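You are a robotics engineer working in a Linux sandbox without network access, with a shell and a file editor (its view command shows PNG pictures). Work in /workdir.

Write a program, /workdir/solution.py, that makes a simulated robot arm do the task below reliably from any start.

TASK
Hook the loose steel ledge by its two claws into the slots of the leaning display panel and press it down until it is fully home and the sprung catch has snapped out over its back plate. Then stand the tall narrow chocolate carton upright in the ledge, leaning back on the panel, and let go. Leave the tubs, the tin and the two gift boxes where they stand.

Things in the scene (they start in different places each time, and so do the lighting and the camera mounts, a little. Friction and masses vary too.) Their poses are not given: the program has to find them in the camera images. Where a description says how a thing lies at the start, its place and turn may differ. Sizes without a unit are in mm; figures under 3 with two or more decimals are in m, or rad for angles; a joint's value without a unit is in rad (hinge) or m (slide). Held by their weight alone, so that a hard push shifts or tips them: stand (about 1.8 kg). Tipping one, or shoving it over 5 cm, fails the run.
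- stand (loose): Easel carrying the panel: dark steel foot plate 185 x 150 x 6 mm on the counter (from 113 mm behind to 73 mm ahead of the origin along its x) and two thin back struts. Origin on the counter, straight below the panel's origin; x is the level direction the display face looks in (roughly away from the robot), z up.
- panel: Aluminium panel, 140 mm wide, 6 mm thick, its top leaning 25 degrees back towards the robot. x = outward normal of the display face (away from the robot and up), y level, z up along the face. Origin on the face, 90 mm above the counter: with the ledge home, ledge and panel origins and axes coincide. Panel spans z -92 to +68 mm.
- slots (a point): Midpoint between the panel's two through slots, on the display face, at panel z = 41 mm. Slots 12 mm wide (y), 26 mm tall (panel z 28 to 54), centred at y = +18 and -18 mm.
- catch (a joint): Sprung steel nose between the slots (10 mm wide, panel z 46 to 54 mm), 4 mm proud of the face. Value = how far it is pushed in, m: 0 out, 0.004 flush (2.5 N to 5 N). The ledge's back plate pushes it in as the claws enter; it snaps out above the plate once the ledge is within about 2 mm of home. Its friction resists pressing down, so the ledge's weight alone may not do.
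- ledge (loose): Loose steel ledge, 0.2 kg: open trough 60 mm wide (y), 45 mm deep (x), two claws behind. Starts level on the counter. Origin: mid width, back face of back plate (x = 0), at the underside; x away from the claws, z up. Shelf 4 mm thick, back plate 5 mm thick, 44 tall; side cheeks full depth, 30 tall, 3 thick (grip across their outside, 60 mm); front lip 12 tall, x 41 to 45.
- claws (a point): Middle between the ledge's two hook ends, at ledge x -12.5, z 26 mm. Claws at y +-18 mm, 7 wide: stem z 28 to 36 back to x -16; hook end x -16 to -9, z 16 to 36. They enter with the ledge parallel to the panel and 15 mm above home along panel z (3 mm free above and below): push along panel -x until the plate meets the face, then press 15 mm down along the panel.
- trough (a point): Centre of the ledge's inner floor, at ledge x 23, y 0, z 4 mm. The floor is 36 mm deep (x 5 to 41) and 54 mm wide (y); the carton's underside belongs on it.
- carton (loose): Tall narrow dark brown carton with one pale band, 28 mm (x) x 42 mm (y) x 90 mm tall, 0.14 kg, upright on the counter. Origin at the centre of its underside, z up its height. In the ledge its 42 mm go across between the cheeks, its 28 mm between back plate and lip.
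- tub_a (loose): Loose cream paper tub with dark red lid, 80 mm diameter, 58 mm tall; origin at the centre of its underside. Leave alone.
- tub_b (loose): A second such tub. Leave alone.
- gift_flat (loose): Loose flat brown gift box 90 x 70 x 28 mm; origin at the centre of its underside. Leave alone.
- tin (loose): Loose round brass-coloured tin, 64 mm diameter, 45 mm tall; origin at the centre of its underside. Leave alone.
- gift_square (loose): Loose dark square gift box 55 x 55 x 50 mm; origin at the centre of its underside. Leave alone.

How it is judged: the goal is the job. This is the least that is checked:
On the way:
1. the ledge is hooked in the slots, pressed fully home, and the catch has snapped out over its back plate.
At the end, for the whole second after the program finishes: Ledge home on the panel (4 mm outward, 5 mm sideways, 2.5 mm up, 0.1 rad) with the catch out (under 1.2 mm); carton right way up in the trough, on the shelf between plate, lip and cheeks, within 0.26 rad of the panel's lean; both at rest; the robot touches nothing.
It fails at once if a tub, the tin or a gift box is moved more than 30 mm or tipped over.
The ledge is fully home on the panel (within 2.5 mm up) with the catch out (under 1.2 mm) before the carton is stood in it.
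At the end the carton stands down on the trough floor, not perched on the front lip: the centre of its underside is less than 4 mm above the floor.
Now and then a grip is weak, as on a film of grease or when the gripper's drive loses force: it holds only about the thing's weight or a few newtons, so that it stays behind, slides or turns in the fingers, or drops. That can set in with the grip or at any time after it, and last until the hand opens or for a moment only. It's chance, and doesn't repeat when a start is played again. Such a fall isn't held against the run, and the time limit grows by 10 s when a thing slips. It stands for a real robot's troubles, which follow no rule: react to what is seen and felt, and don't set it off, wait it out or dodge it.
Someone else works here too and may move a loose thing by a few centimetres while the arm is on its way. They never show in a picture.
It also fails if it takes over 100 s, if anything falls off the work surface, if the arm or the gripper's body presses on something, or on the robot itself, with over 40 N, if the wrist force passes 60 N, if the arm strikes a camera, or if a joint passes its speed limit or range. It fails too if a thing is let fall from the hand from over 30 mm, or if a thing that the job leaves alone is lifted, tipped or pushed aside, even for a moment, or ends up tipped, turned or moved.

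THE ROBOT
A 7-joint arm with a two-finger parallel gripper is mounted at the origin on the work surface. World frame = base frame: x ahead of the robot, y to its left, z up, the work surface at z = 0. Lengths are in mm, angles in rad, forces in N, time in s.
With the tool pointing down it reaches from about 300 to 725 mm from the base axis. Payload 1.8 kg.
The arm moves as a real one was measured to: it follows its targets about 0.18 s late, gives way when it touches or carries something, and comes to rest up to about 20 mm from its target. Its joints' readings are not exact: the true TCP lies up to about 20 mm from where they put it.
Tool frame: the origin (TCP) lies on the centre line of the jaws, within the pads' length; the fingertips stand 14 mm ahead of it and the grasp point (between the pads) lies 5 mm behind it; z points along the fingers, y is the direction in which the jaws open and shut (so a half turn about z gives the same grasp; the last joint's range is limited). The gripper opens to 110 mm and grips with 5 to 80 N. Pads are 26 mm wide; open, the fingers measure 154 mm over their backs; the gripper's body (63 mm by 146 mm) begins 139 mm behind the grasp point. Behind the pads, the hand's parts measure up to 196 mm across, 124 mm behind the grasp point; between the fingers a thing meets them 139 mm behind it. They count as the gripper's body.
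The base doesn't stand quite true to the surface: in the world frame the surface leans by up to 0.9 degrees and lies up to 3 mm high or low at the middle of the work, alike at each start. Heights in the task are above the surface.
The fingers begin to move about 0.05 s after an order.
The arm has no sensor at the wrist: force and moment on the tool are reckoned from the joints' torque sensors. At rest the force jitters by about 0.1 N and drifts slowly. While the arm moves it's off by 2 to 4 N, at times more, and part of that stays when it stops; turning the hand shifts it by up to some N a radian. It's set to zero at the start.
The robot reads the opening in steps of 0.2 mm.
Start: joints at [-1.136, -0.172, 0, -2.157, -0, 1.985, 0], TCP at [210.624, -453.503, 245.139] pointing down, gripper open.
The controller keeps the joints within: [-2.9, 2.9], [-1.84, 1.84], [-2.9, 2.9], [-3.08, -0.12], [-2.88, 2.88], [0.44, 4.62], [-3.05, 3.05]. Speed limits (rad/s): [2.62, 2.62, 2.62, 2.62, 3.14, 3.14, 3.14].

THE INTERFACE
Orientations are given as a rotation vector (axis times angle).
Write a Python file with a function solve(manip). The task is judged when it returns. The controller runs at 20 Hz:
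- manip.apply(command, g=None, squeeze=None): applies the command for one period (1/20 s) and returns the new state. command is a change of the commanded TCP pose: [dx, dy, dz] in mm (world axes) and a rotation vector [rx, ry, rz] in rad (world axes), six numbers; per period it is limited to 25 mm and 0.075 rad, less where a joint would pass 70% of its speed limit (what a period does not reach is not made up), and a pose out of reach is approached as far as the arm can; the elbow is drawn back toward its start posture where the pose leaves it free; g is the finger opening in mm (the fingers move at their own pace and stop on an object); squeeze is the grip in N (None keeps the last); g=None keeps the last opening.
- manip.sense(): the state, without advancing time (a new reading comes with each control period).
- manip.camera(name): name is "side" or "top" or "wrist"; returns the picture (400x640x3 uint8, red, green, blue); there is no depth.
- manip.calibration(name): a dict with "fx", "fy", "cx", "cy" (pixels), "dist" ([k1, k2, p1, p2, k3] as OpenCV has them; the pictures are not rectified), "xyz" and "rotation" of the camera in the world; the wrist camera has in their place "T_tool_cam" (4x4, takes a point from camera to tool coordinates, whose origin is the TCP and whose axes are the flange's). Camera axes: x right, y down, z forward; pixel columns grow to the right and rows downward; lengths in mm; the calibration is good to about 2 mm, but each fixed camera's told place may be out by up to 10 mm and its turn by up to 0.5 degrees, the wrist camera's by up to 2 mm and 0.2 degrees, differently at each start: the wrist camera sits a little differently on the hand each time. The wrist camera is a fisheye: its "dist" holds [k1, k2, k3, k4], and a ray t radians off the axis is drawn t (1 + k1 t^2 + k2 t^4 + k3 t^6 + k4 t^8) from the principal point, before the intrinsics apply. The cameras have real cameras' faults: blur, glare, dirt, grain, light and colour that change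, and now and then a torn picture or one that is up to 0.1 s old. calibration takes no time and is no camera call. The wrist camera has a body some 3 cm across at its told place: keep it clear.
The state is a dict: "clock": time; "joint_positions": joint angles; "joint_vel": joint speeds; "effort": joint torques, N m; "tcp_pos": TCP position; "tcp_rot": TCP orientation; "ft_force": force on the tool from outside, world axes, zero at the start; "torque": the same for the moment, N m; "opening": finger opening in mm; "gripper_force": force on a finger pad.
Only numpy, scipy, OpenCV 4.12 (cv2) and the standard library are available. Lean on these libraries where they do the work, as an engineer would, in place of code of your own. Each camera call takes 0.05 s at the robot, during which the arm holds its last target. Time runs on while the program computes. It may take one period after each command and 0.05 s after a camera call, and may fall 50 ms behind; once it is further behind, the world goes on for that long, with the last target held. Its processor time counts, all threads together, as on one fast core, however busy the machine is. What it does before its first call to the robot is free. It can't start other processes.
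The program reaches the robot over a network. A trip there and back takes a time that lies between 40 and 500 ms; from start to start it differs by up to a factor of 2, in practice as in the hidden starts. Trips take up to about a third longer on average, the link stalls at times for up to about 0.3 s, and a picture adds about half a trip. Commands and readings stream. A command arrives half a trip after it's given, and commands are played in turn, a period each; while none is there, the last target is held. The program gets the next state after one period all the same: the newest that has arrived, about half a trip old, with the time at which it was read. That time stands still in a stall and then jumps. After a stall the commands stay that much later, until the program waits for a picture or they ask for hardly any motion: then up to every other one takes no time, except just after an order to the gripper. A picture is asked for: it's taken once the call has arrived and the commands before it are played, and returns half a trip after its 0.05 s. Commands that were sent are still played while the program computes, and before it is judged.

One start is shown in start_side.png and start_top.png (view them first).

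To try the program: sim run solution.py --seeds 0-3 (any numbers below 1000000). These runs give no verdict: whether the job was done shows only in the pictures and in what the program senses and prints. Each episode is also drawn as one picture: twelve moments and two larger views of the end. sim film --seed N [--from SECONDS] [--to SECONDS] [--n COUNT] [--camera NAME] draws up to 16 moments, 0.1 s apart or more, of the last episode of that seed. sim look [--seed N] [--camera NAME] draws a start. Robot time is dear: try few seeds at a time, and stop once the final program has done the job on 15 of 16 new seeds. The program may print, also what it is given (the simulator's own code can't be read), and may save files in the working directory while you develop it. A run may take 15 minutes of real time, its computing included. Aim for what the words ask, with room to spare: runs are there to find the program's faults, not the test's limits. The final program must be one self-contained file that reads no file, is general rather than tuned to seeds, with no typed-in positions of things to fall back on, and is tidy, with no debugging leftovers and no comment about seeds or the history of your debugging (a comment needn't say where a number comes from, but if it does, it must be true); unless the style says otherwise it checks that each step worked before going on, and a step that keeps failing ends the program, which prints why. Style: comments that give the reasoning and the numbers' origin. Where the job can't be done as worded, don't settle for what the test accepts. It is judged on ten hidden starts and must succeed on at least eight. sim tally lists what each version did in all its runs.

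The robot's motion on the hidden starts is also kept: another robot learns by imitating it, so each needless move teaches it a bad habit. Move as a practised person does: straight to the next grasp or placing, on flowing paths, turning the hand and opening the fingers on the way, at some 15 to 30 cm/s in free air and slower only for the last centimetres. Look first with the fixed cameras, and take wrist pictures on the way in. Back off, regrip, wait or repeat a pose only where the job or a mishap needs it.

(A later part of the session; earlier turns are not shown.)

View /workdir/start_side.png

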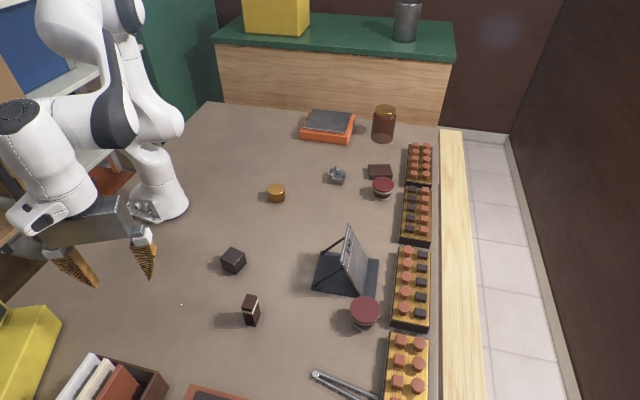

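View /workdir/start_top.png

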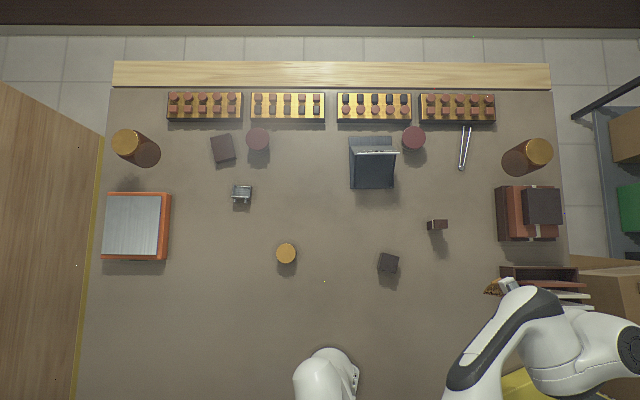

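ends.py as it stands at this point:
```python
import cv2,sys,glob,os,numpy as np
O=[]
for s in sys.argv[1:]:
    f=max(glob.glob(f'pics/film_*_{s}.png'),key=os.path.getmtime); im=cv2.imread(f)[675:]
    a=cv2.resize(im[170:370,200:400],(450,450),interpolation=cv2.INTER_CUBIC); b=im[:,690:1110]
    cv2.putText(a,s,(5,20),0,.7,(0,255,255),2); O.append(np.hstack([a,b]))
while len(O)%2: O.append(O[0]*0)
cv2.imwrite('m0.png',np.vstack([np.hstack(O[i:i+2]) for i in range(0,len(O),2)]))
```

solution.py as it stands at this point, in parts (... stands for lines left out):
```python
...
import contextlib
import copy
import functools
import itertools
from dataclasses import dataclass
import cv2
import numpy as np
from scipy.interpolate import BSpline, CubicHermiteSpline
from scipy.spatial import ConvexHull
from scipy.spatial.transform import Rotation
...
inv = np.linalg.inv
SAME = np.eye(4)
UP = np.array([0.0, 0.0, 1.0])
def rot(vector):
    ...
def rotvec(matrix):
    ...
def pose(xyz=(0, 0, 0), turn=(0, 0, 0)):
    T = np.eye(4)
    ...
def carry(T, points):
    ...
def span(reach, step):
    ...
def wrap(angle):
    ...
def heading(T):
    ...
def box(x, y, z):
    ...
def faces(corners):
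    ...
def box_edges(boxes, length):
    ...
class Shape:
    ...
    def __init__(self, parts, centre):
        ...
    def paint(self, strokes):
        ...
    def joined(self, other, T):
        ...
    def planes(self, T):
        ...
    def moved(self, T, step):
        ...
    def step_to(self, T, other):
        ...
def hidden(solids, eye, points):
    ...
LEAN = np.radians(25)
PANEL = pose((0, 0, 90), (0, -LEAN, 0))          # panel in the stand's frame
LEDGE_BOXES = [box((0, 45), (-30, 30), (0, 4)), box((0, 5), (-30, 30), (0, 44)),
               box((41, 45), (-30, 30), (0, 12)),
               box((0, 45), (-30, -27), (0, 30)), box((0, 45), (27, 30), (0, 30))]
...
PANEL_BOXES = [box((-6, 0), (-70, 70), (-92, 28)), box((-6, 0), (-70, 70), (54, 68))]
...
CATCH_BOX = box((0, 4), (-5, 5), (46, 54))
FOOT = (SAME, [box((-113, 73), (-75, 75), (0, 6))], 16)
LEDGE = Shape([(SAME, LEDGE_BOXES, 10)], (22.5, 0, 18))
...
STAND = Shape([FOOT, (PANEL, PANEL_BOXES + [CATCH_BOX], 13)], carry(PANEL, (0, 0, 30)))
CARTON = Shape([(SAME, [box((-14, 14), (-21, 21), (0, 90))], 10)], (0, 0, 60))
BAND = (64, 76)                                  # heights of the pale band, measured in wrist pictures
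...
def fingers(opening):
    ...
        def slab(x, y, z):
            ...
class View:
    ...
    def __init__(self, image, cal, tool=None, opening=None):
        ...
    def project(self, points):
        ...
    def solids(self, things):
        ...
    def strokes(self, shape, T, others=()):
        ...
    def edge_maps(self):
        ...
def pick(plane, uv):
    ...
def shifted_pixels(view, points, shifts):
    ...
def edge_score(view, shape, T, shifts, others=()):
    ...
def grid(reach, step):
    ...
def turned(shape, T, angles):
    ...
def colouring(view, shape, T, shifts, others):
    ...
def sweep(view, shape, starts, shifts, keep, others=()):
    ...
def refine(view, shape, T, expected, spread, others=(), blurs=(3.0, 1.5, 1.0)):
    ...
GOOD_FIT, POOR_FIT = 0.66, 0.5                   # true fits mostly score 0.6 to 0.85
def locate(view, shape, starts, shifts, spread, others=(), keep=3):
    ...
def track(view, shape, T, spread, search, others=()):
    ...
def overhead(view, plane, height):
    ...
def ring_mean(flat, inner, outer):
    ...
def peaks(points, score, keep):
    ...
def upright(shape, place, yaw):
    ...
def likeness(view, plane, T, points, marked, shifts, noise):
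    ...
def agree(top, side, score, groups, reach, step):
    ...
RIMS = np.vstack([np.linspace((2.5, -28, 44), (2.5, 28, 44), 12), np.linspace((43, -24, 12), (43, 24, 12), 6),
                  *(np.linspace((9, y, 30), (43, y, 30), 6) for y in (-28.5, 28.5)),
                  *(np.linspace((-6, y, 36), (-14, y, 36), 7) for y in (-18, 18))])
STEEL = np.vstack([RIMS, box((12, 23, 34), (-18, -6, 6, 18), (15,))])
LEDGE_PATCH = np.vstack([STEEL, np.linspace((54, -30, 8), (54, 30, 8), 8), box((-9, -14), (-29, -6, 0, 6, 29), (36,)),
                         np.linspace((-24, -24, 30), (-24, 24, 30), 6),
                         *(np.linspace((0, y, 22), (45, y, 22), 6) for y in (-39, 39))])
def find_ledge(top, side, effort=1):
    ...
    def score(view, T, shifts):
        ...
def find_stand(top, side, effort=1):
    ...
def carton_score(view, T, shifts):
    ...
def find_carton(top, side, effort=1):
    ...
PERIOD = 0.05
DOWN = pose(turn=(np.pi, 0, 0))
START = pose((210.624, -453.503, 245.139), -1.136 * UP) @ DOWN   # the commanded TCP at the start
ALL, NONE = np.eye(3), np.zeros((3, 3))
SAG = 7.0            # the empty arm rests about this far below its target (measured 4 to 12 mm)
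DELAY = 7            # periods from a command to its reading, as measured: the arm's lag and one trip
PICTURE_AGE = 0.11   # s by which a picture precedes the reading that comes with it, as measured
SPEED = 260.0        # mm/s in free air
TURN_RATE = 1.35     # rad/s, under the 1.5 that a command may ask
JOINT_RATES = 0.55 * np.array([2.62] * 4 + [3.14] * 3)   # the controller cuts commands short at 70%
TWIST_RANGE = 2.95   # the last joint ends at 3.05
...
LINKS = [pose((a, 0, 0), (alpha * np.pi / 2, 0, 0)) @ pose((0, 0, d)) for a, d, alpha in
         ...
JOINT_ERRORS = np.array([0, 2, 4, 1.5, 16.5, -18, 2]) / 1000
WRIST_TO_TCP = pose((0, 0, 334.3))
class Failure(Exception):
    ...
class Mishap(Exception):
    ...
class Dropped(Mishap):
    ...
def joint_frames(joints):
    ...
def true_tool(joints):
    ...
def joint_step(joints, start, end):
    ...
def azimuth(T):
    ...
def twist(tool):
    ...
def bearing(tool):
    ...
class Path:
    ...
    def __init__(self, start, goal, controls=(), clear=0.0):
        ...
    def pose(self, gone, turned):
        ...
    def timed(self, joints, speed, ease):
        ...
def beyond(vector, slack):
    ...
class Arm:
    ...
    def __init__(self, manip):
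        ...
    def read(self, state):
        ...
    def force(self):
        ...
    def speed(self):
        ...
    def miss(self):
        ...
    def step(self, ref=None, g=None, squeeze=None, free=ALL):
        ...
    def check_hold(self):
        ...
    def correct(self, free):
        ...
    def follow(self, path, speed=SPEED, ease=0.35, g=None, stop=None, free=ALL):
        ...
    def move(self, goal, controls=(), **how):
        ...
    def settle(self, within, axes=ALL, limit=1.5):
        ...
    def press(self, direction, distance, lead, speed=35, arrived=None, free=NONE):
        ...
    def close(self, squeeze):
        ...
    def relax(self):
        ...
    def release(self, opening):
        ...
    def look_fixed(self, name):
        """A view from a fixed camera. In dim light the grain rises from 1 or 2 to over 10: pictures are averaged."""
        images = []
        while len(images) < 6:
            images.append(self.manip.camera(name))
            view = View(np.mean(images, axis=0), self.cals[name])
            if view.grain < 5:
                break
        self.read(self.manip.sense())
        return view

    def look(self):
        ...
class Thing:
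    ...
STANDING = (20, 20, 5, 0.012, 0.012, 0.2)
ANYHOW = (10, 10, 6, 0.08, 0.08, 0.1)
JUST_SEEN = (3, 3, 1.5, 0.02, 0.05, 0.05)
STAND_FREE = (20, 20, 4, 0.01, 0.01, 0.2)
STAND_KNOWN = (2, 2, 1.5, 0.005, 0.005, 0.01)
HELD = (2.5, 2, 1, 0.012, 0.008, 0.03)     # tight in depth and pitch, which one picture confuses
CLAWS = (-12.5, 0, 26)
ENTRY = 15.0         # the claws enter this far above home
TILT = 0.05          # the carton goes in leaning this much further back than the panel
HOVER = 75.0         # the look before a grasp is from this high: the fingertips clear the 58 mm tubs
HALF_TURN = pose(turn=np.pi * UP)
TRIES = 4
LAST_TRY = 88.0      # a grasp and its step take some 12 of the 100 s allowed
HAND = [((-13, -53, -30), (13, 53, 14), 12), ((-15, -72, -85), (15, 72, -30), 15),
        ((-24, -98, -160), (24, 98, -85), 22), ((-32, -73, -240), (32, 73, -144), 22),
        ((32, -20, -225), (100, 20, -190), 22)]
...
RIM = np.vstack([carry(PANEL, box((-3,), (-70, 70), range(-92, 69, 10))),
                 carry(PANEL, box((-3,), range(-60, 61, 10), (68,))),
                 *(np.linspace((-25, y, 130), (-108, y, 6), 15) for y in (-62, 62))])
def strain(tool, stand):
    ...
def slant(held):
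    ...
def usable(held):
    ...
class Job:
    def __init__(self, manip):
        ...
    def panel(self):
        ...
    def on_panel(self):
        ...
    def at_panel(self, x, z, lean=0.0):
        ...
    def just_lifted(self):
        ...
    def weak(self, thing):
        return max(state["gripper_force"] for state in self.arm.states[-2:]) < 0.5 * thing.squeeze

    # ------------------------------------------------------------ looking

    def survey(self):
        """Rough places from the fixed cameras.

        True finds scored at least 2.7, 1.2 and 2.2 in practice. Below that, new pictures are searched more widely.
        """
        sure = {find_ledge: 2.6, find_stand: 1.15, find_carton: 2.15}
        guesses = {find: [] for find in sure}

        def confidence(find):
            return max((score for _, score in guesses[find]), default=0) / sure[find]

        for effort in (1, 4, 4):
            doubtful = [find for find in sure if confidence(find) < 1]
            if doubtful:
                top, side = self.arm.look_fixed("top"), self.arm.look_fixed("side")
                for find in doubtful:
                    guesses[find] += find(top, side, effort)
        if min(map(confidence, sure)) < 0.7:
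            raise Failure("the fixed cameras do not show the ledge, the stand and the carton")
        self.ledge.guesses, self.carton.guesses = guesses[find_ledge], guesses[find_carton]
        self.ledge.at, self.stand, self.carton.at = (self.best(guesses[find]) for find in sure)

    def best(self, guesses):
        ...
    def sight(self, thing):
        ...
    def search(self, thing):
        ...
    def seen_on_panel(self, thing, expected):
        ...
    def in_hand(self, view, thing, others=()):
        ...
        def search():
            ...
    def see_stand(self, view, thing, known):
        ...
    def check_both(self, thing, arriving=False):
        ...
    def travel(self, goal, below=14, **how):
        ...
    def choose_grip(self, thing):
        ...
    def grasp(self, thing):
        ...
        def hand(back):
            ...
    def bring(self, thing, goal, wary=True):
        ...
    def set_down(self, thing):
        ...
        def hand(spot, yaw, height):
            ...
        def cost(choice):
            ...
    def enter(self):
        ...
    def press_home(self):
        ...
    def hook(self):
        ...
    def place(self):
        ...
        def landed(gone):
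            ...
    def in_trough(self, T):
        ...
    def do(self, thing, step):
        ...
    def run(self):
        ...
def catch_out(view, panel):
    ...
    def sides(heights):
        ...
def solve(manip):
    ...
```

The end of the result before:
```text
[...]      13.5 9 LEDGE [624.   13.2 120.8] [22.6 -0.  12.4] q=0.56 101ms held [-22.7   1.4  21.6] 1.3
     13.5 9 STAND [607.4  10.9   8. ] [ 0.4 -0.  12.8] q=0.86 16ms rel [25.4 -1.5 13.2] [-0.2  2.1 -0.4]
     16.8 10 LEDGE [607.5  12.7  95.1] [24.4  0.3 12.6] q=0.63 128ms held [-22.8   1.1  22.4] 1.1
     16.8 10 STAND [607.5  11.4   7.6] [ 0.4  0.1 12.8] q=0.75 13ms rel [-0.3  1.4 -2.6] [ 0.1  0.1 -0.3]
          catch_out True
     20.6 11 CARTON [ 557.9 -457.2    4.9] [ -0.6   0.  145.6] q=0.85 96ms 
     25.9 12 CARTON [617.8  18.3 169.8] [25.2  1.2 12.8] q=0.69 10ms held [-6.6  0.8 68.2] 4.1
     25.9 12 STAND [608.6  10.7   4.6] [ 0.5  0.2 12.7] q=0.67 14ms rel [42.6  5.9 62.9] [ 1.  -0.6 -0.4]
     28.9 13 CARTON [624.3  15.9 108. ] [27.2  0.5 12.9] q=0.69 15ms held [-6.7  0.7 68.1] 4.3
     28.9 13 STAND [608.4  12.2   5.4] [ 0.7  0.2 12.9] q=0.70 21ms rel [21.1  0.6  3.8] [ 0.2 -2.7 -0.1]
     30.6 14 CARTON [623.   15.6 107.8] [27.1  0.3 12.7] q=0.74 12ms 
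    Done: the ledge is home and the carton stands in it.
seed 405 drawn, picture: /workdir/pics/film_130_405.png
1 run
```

```bash
cd /workdir && sed -i 's/True finds scored at least 2.7, 1.2 and 2.2 in practice. Below that, new pictures are searched more widely./In clear pictures true finds scored at least 2.7, 1.2 and 2.2. Below that, new ones are searched more widely./' p_job.py && sed -i 's/A view from a fixed camera. In dim light the grain rises from 1 or 2 to over 10: pictures are averaged./A view from a fixed camera. The grain is mostly under 4 but can pass 10: then pictures are averaged./' p_arm.py && cat p_vis.py p_fix.py p_arm.py p_job.py > solution.py; awk 'length>120{print FILENAME": "FNR": "length}' solution.py; python -m pyflakes solution.py; md5sum solution.py; sim run solution.py --seeds 500-507 | sed 's/(forces smoothed.*limit)//' | grep -v "drawn\|printed:" | tee v4.txt; python ends.py $(seq 500 507)
```

View /workdir/m0.png

```text
739d913114d2152a242b4b22ab5cf2db  solution.py
seed 500: ran (29.86 s, 0.99 s of it while the program computed)
  peaks : {'wrist_N': 9.87, 'joint_speed': 0.25}; upsets: ['ledge was moved 22 mm at 3.9 s']
    Done: the ledge is home and the carton stands in it.
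seed 501: ran (29.9 s, 1.82 s of it while the program computed)
  peaks : {'wrist_N': 11.3, 'joint_speed': 0.52}
    Done: the ledge is home and the carton stands in it.
seed 502: ran (31.93 s, 1.1 s of it while the program computed)
  peaks : {'wrist_N': 12.72, 'joint_speed': 0.46}; upsets: ['ledge was moved 20 mm at 3.2 s']
    Done: the ledge is home and the carton stands in it.
seed 503: ran (30.17 s, 0.92 s of it while the program computed)
  peaks : {'wrist_N': 9.89, 'joint_speed': 0.36}
    Done: the ledge is home and the carton stands in it.
seed 504: ran (30.45 s, 0.76 s of it while the program computed)
  peaks : {'wrist_N': 17.32, 'joint_speed': 0.34}
    Done: the ledge is home and the carton stands in it.
seed 505: ran (31.86 s, 1.52 s of it while the program computed)
  peaks : {'wrist_N': 10.93, 'joint_speed': 0.55}
    Done: the ledge is home and the carton stands in it.
seed 506: ran (28.72 s, 1.6 s of it while the program computed)
  peaks : {'wrist_N': 15.83, 'joint_speed': 0.55}; upsets: ['ledge was moved 34 mm at 2.7 s']
    Done: the ledge is home and the carton stands in it.
seed 507: ran (28.53 s, 0.93 s of it while the program computed)
  peaks : {'wrist_N': 11.69, 'joint_speed': 0.52}
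    Done: the ledge is home and the carton stands in it.
8 run
```

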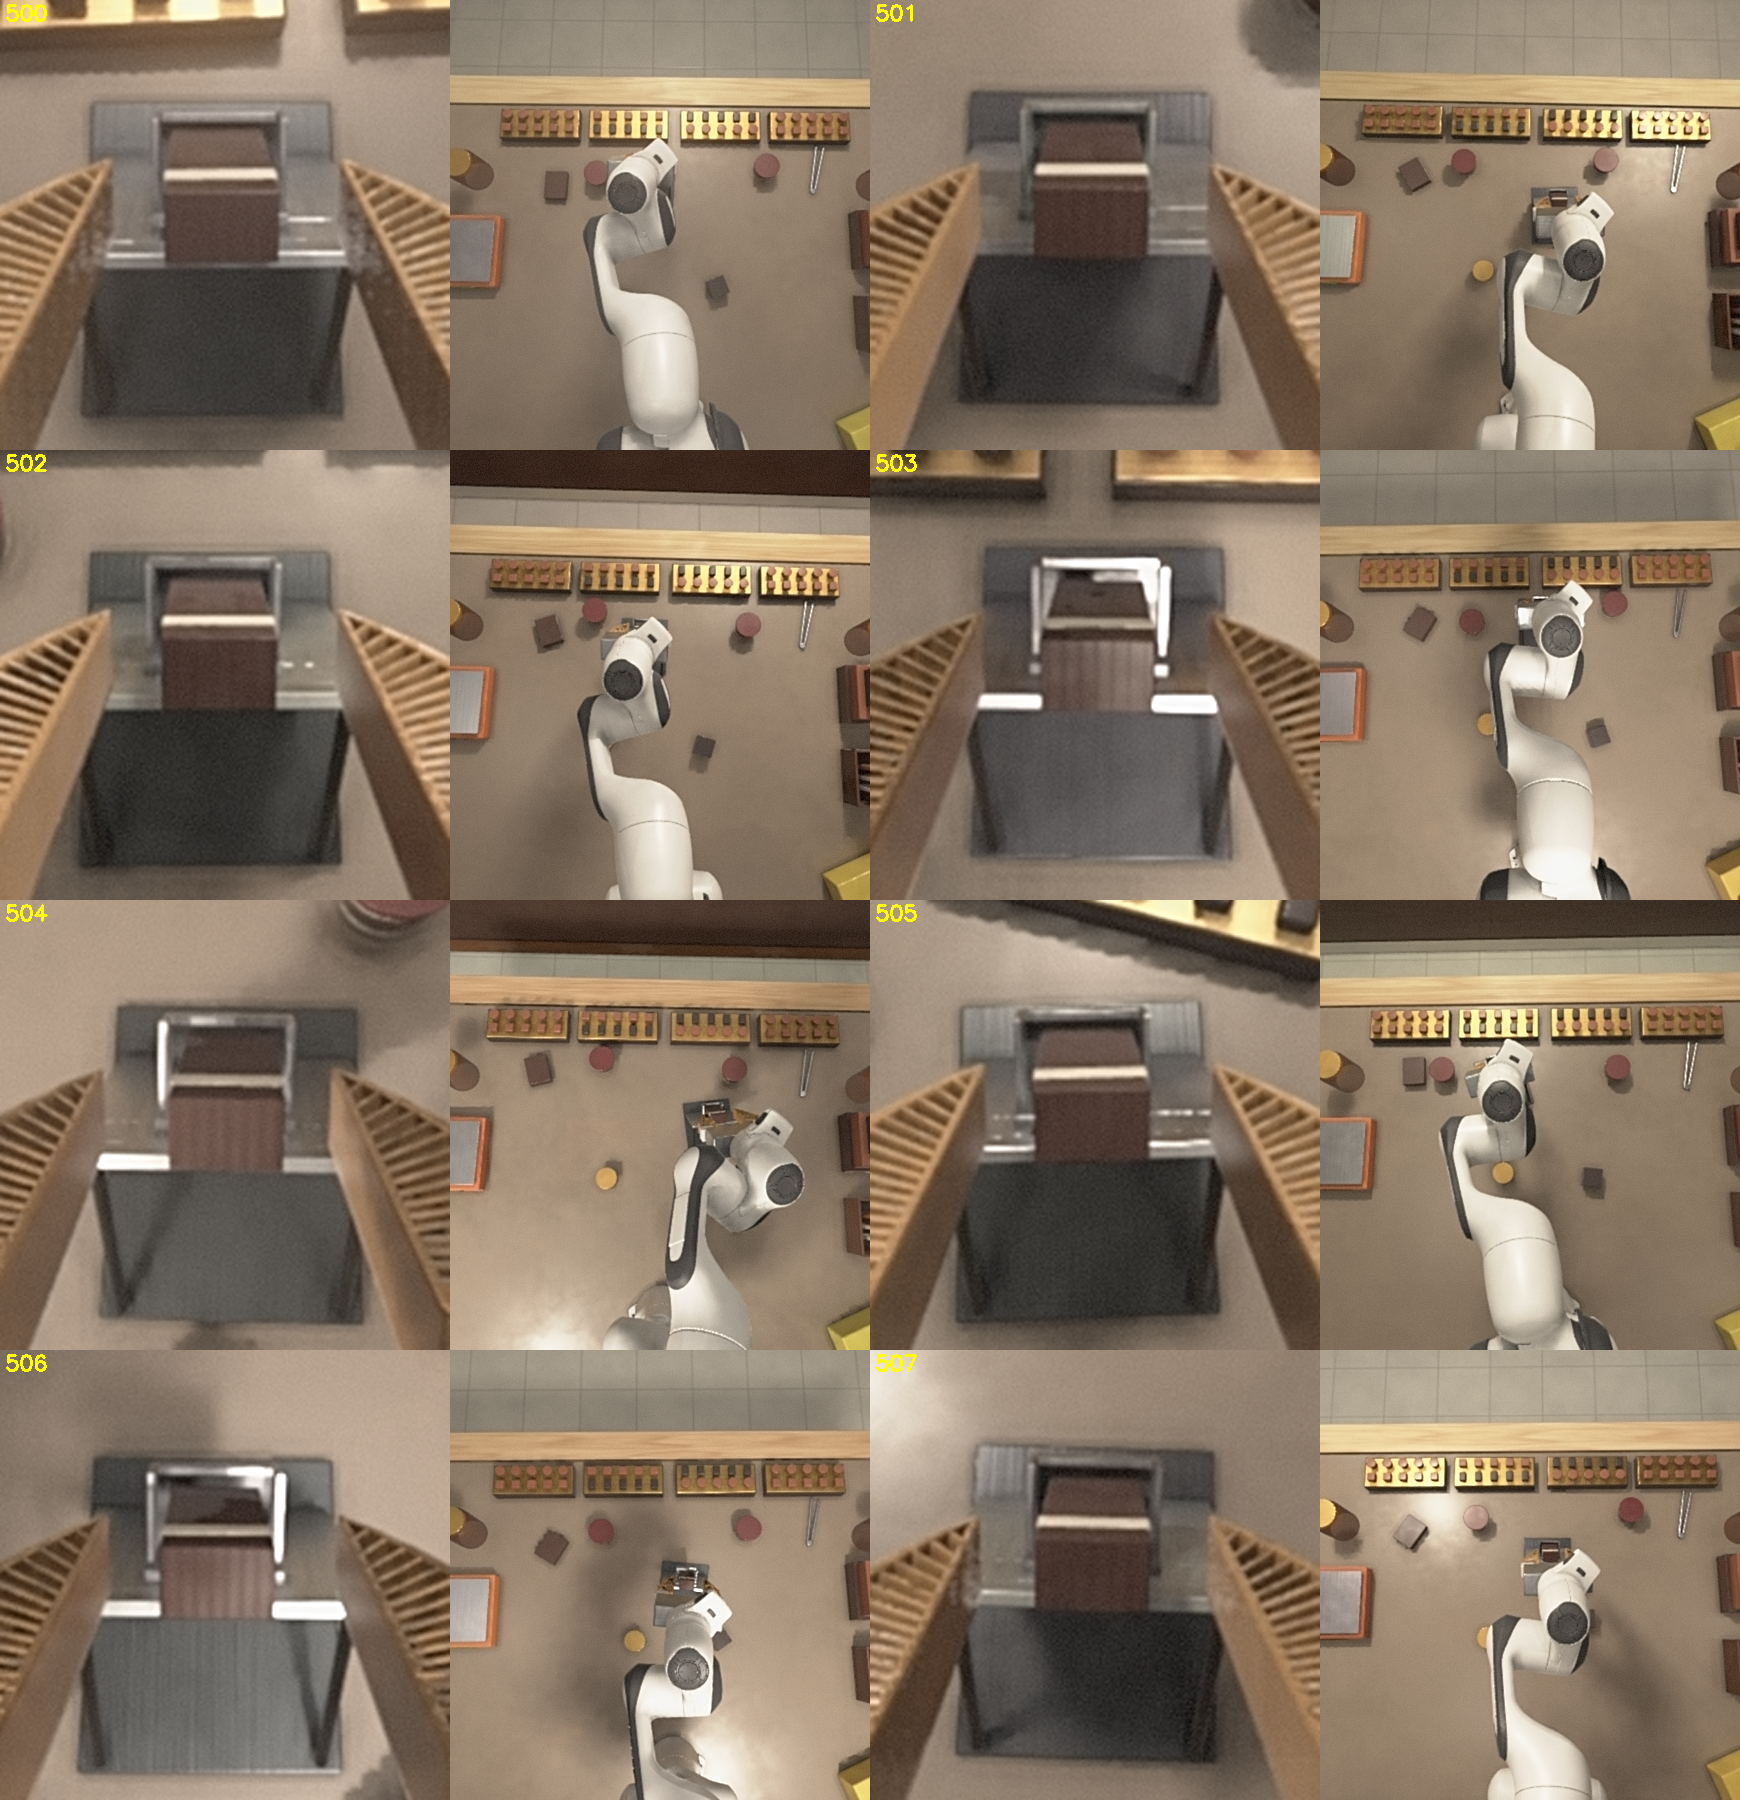

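```bash
cd /workdir && sim run solution.py --seeds 508-515 | sed 's/(forces smoothed.*limit)//' | grep -v "drawn\|printed:" | tee v5.txt; python ends.py $(seq 508 515); sim tally; md5sum solution.py
```

View /workdir/m0.png

```text
seed 508: ran (31.57 s, 2.59 s of it while the program computed)
  peaks : {'wrist_N': 18.89, 'joint_speed': 0.51}; upsets: ['ledge was moved 34 mm at 5.6 s']
    Done: the ledge is home and the carton stands in it.
seed 509: ran (29.61 s, 0.94 s of it while the program computed)
  peaks : {'wrist_N': 11.43, 'joint_speed': 0.35}
    Done: the ledge is home and the carton stands in it.
seed 510: ran (29.52 s, 1.57 s of it while the program computed)
  peaks : {'wrist_N': 16.48, 'joint_speed': 0.56}
    Done: the ledge is home and the carton stands in it.
seed 511: ran (32.37 s, 1.07 s of it while the program computed)
  peaks : {'wrist_N': 11.88, 'joint_speed': 0.34}
    6.6 s, ledge: the grip has gone weak
    7.2 s, ledge: it has slipped out of the fingers
    Done: the ledge is home and the carton stands in it.
seed 512: ran (30.45 s, 1.33 s of it while the program computed)
  peaks : {'wrist_N': 11.31, 'joint_speed': 0.36}
    Done: the ledge is home and the carton stands in it.
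seed 513: ran (30.72 s, 0.99 s of it while the program computed)
  peaks : {'wrist_N': 10.67, 'joint_speed': 0.51}; upsets: ['ledge was moved 31 mm at 2.6 s']
    Done: the ledge is home and the carton stands in it.
seed 514: ran (52.35 s, 3.32 s of it while the program computed)
  peaks : {'wrist_N': 10.41, 'joint_speed': 0.58}
    8.4 s, ledge: the ledge is not where it was expected
    9.8 s, ledge: the ledge is not where it was expected
    15.3 s, ledge: the ledge is not where it was expected
    22.8 s, ledge: a finger landed on something beside the ledge
    Done: the ledge is home and the carton stands in it.
seed 515: ran (31.02 s, 1.72 s of it while the program computed)
  peaks : {'wrist_N': 24.24, 'joint_speed': 0.55}
    Done: the ledge is home and the carton stands in it.
8 run
versions 1-1: 2 runs
version 2, probe0.py: 56 runs, on seeds 0-23,207,300-329,405; peak wrist force 0 N, highest fall 0 mm, largest shift of a thing to be left alone 0 mm
version 3, probe1.py: 4 runs, on seeds 0-1,6,11; peak wrist force 3 N, highest fall 0 mm, largest shift of a thing to be left alone 0 mm
version 4, dbg.py: 1 runs, on seeds 0; peak wrist force 6 N, highest fall 0 mm, largest shift of a thing to be left alone 0 mm
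version 5, dbg.py: 6 runs, on seeds 1-6; peak wrist force 10 N, highest fall 19 mm, largest shift of a thing to be left alone 0 mm
version 6, dbg.py: 12 runs, on seeds 5-14; peak wrist force 31 N, highest fall 111 mm, largest shift of a thing to be left alone 12 mm
version 7, dbg.py: 3 runs, on seeds 11-12,14; peak wrist force 16 N, highest fall 108 mm, largest shift of a thing to be left alone 0 mm
version 8, dbg.py: 23 runs, on seeds 15-23,105,207,326; peak wrist force 26 N, highest fall 38 mm, largest shift of a thing to be left alone 0 mm
version 9, solution.py: 6 runs, on seeds 100-105; peak wrist force 17 N, highest fall 1 mm, largest shift of a thing to be left alone 0 mm
version 10, solution.py: 8 runs, on seeds 200-207; peak wrist force 16 N, highest fall 0 mm, largest shift of a thing to be left alone 0 mm
version 11, solution.py: 8 runs, on seeds 400-407; peak wrist force 20 N, highest fall 1 mm, largest shift of a thing to be left alone 0 mm
version 12, dbg.py: 1 runs, on seeds 405; peak wrist force 12 N, highest fall 0 mm, largest shift of a thing to be left alone 0 mm
version 13, solution.py as it stands: 16 runs, on seeds 500-515; peak wrist force 24 N, highest fall 0 mm, largest shift of a thing to be left alone 6 mm
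739d913114d2152a242b4b22ab5cf2db  solution.py
```

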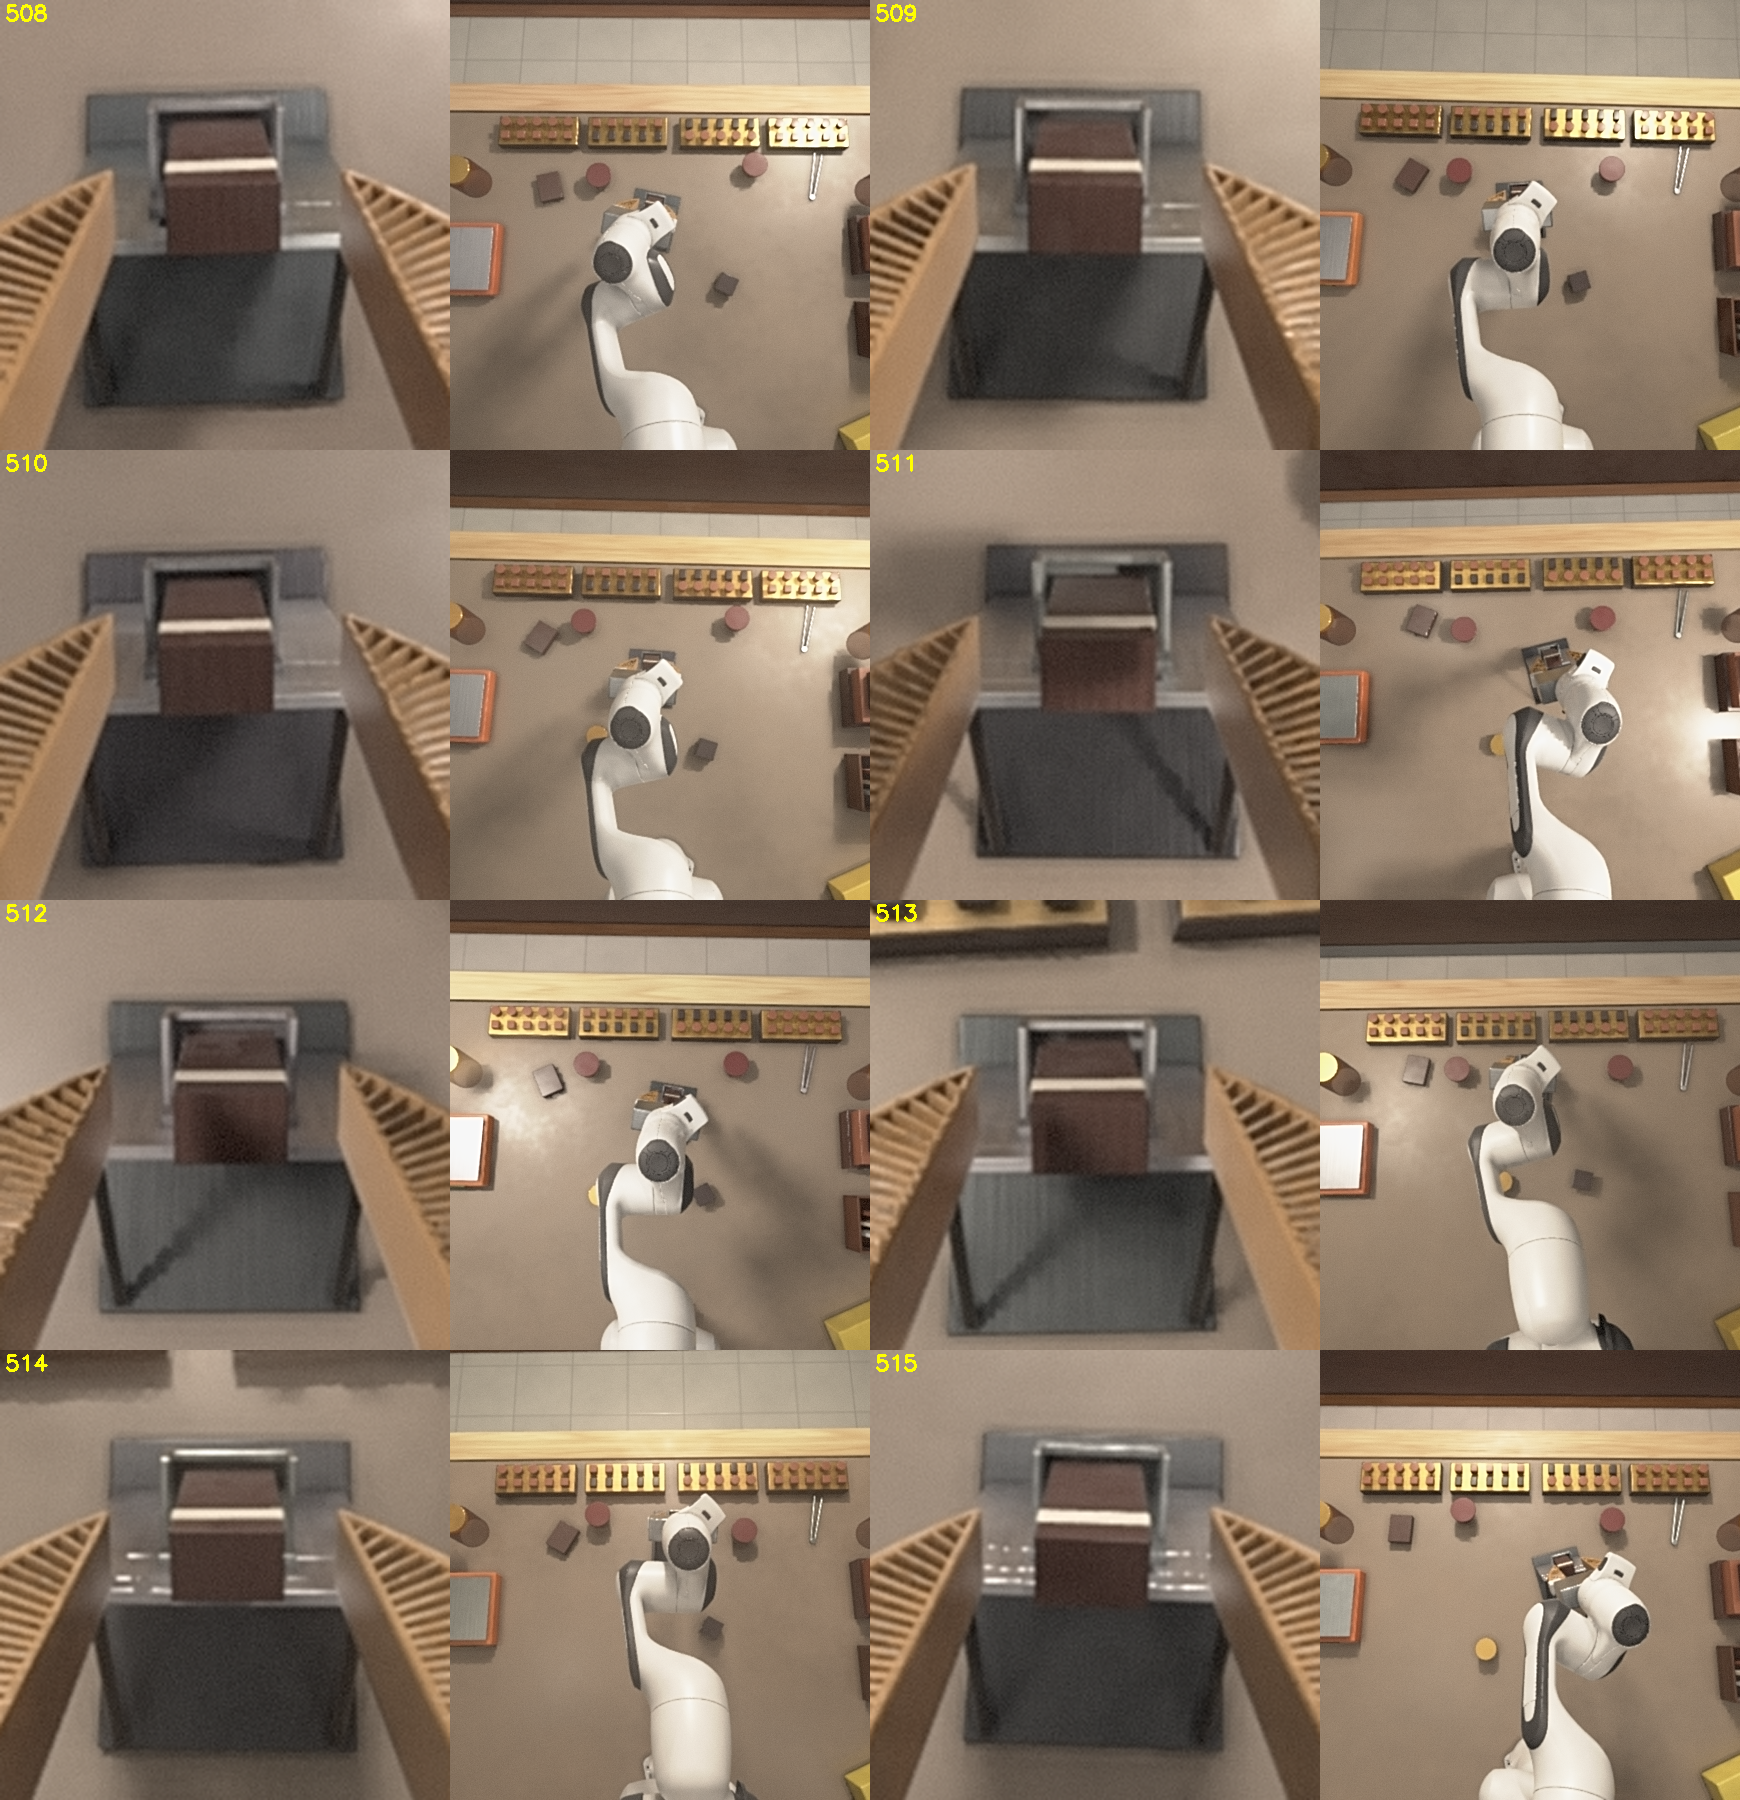

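```bash
cd /workdir && sim film --seed 514 --from 5 --to 29 --n 16 --camera wrist; sim film --seed 514 --from 0 --to 30 --n 16 --camera top; python - <<'E'
import cv2,glob,os,numpy as np
f=sorted(glob.glob('/workdir/pics/part_*_514.png'),key=os.path.getmtime); print(f)
cv2.imwrite('/workdir/m0.png',np.vstack([cv2.imread(x) for x in f]))
E
```

View /workdir/m0.png

```text
picture: /workdir/pics/part_4_514.png
picture: /workdir/pics/part_5_514.png
['/workdir/pics/part_4_514.png', '/workdir/pics/part_5_514.png']
```

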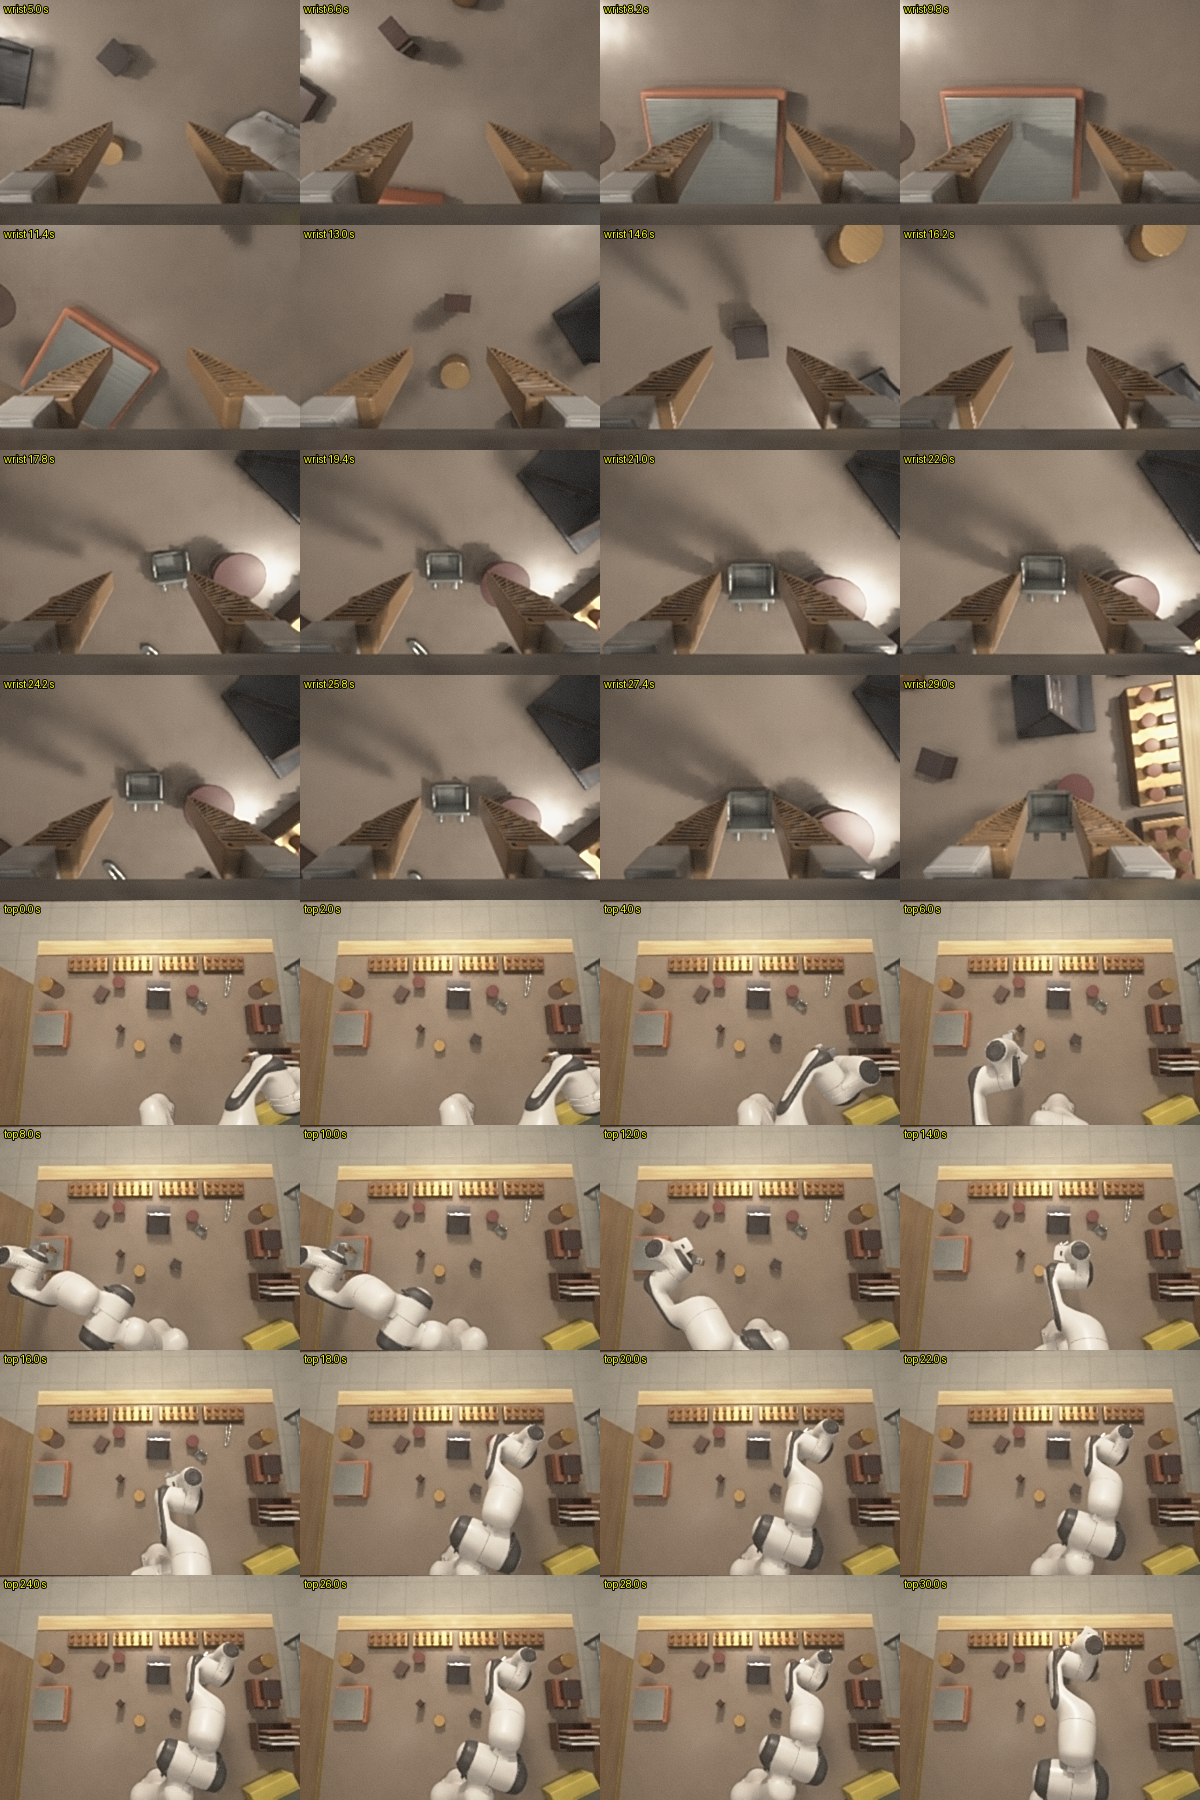

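```bash
cd /workdir && md5sum solution.py && wc -l solution.py && python -c "import ast;ast.parse(open('solution.py').read());print('parses')"; grep -nE "open\(|seed|inject|imwrite" solution.py; sim tally | tail -40
```

```text
739d913114d2152a242b4b22ab5cf2db  solution.py
1357 solution.py
parses
versions 1-1: 2 runs
version 2, probe0.py: 56 runs, on seeds 0-23,207,300-329,405; peak wrist force 0 N, highest fall 0 mm, largest shift of a thing to be left alone 0 mm
version 3, probe1.py: 4 runs, on seeds 0-1,6,11; peak wrist force 3 N, highest fall 0 mm, largest shift of a thing to be left alone 0 mm
version 4, dbg.py: 1 runs, on seeds 0; peak wrist force 6 N, highest fall 0 mm, largest shift of a thing to be left alone 0 mm
version 5, dbg.py: 6 runs, on seeds 1-6; peak wrist force 10 N, highest fall 19 mm, largest shift of a thing to be left alone 0 mm
version 6, dbg.py: 12 runs, on seeds 5-14; peak wrist force 31 N, highest fall 111 mm, largest shift of a thing to be left alone 12 mm
version 7, dbg.py: 3 runs, on seeds 11-12,14; peak wrist force 16 N, highest fall 108 mm, largest shift of a thing to be left alone 0 mm
version 8, dbg.py: 23 runs, on seeds 15-23,105,207,326; peak wrist force 26 N, highest fall 38 mm, largest shift of a thing to be left alone 0 mm
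version 9, solution.py: 6 runs, on seeds 100-105; peak wrist force 17 N, highest fall 1 mm, largest shift of a thing to be left alone 0 mm
version 10, solution.py: 8 runs, on seeds 200-207; peak wrist force 16 N, highest fall 0 mm, largest shift of a thing to be left alone 0 mm
version 11, solution.py: 8 runs, on seeds 400-407; peak wrist force 20 N, highest fall 1 mm, largest shift of a thing to be left alone 0 mm
version 12, dbg.py: 1 runs, on seeds 405; peak wrist force 12 N, highest fall 0 mm, largest shift of a thing to be left alone 0 mm
version 13, solution.py as it stands: 16 runs, on seeds 500-515; peak wrist force 24 N, highest fall 0 mm, largest shift of a thing to be left alone 6 mm
```

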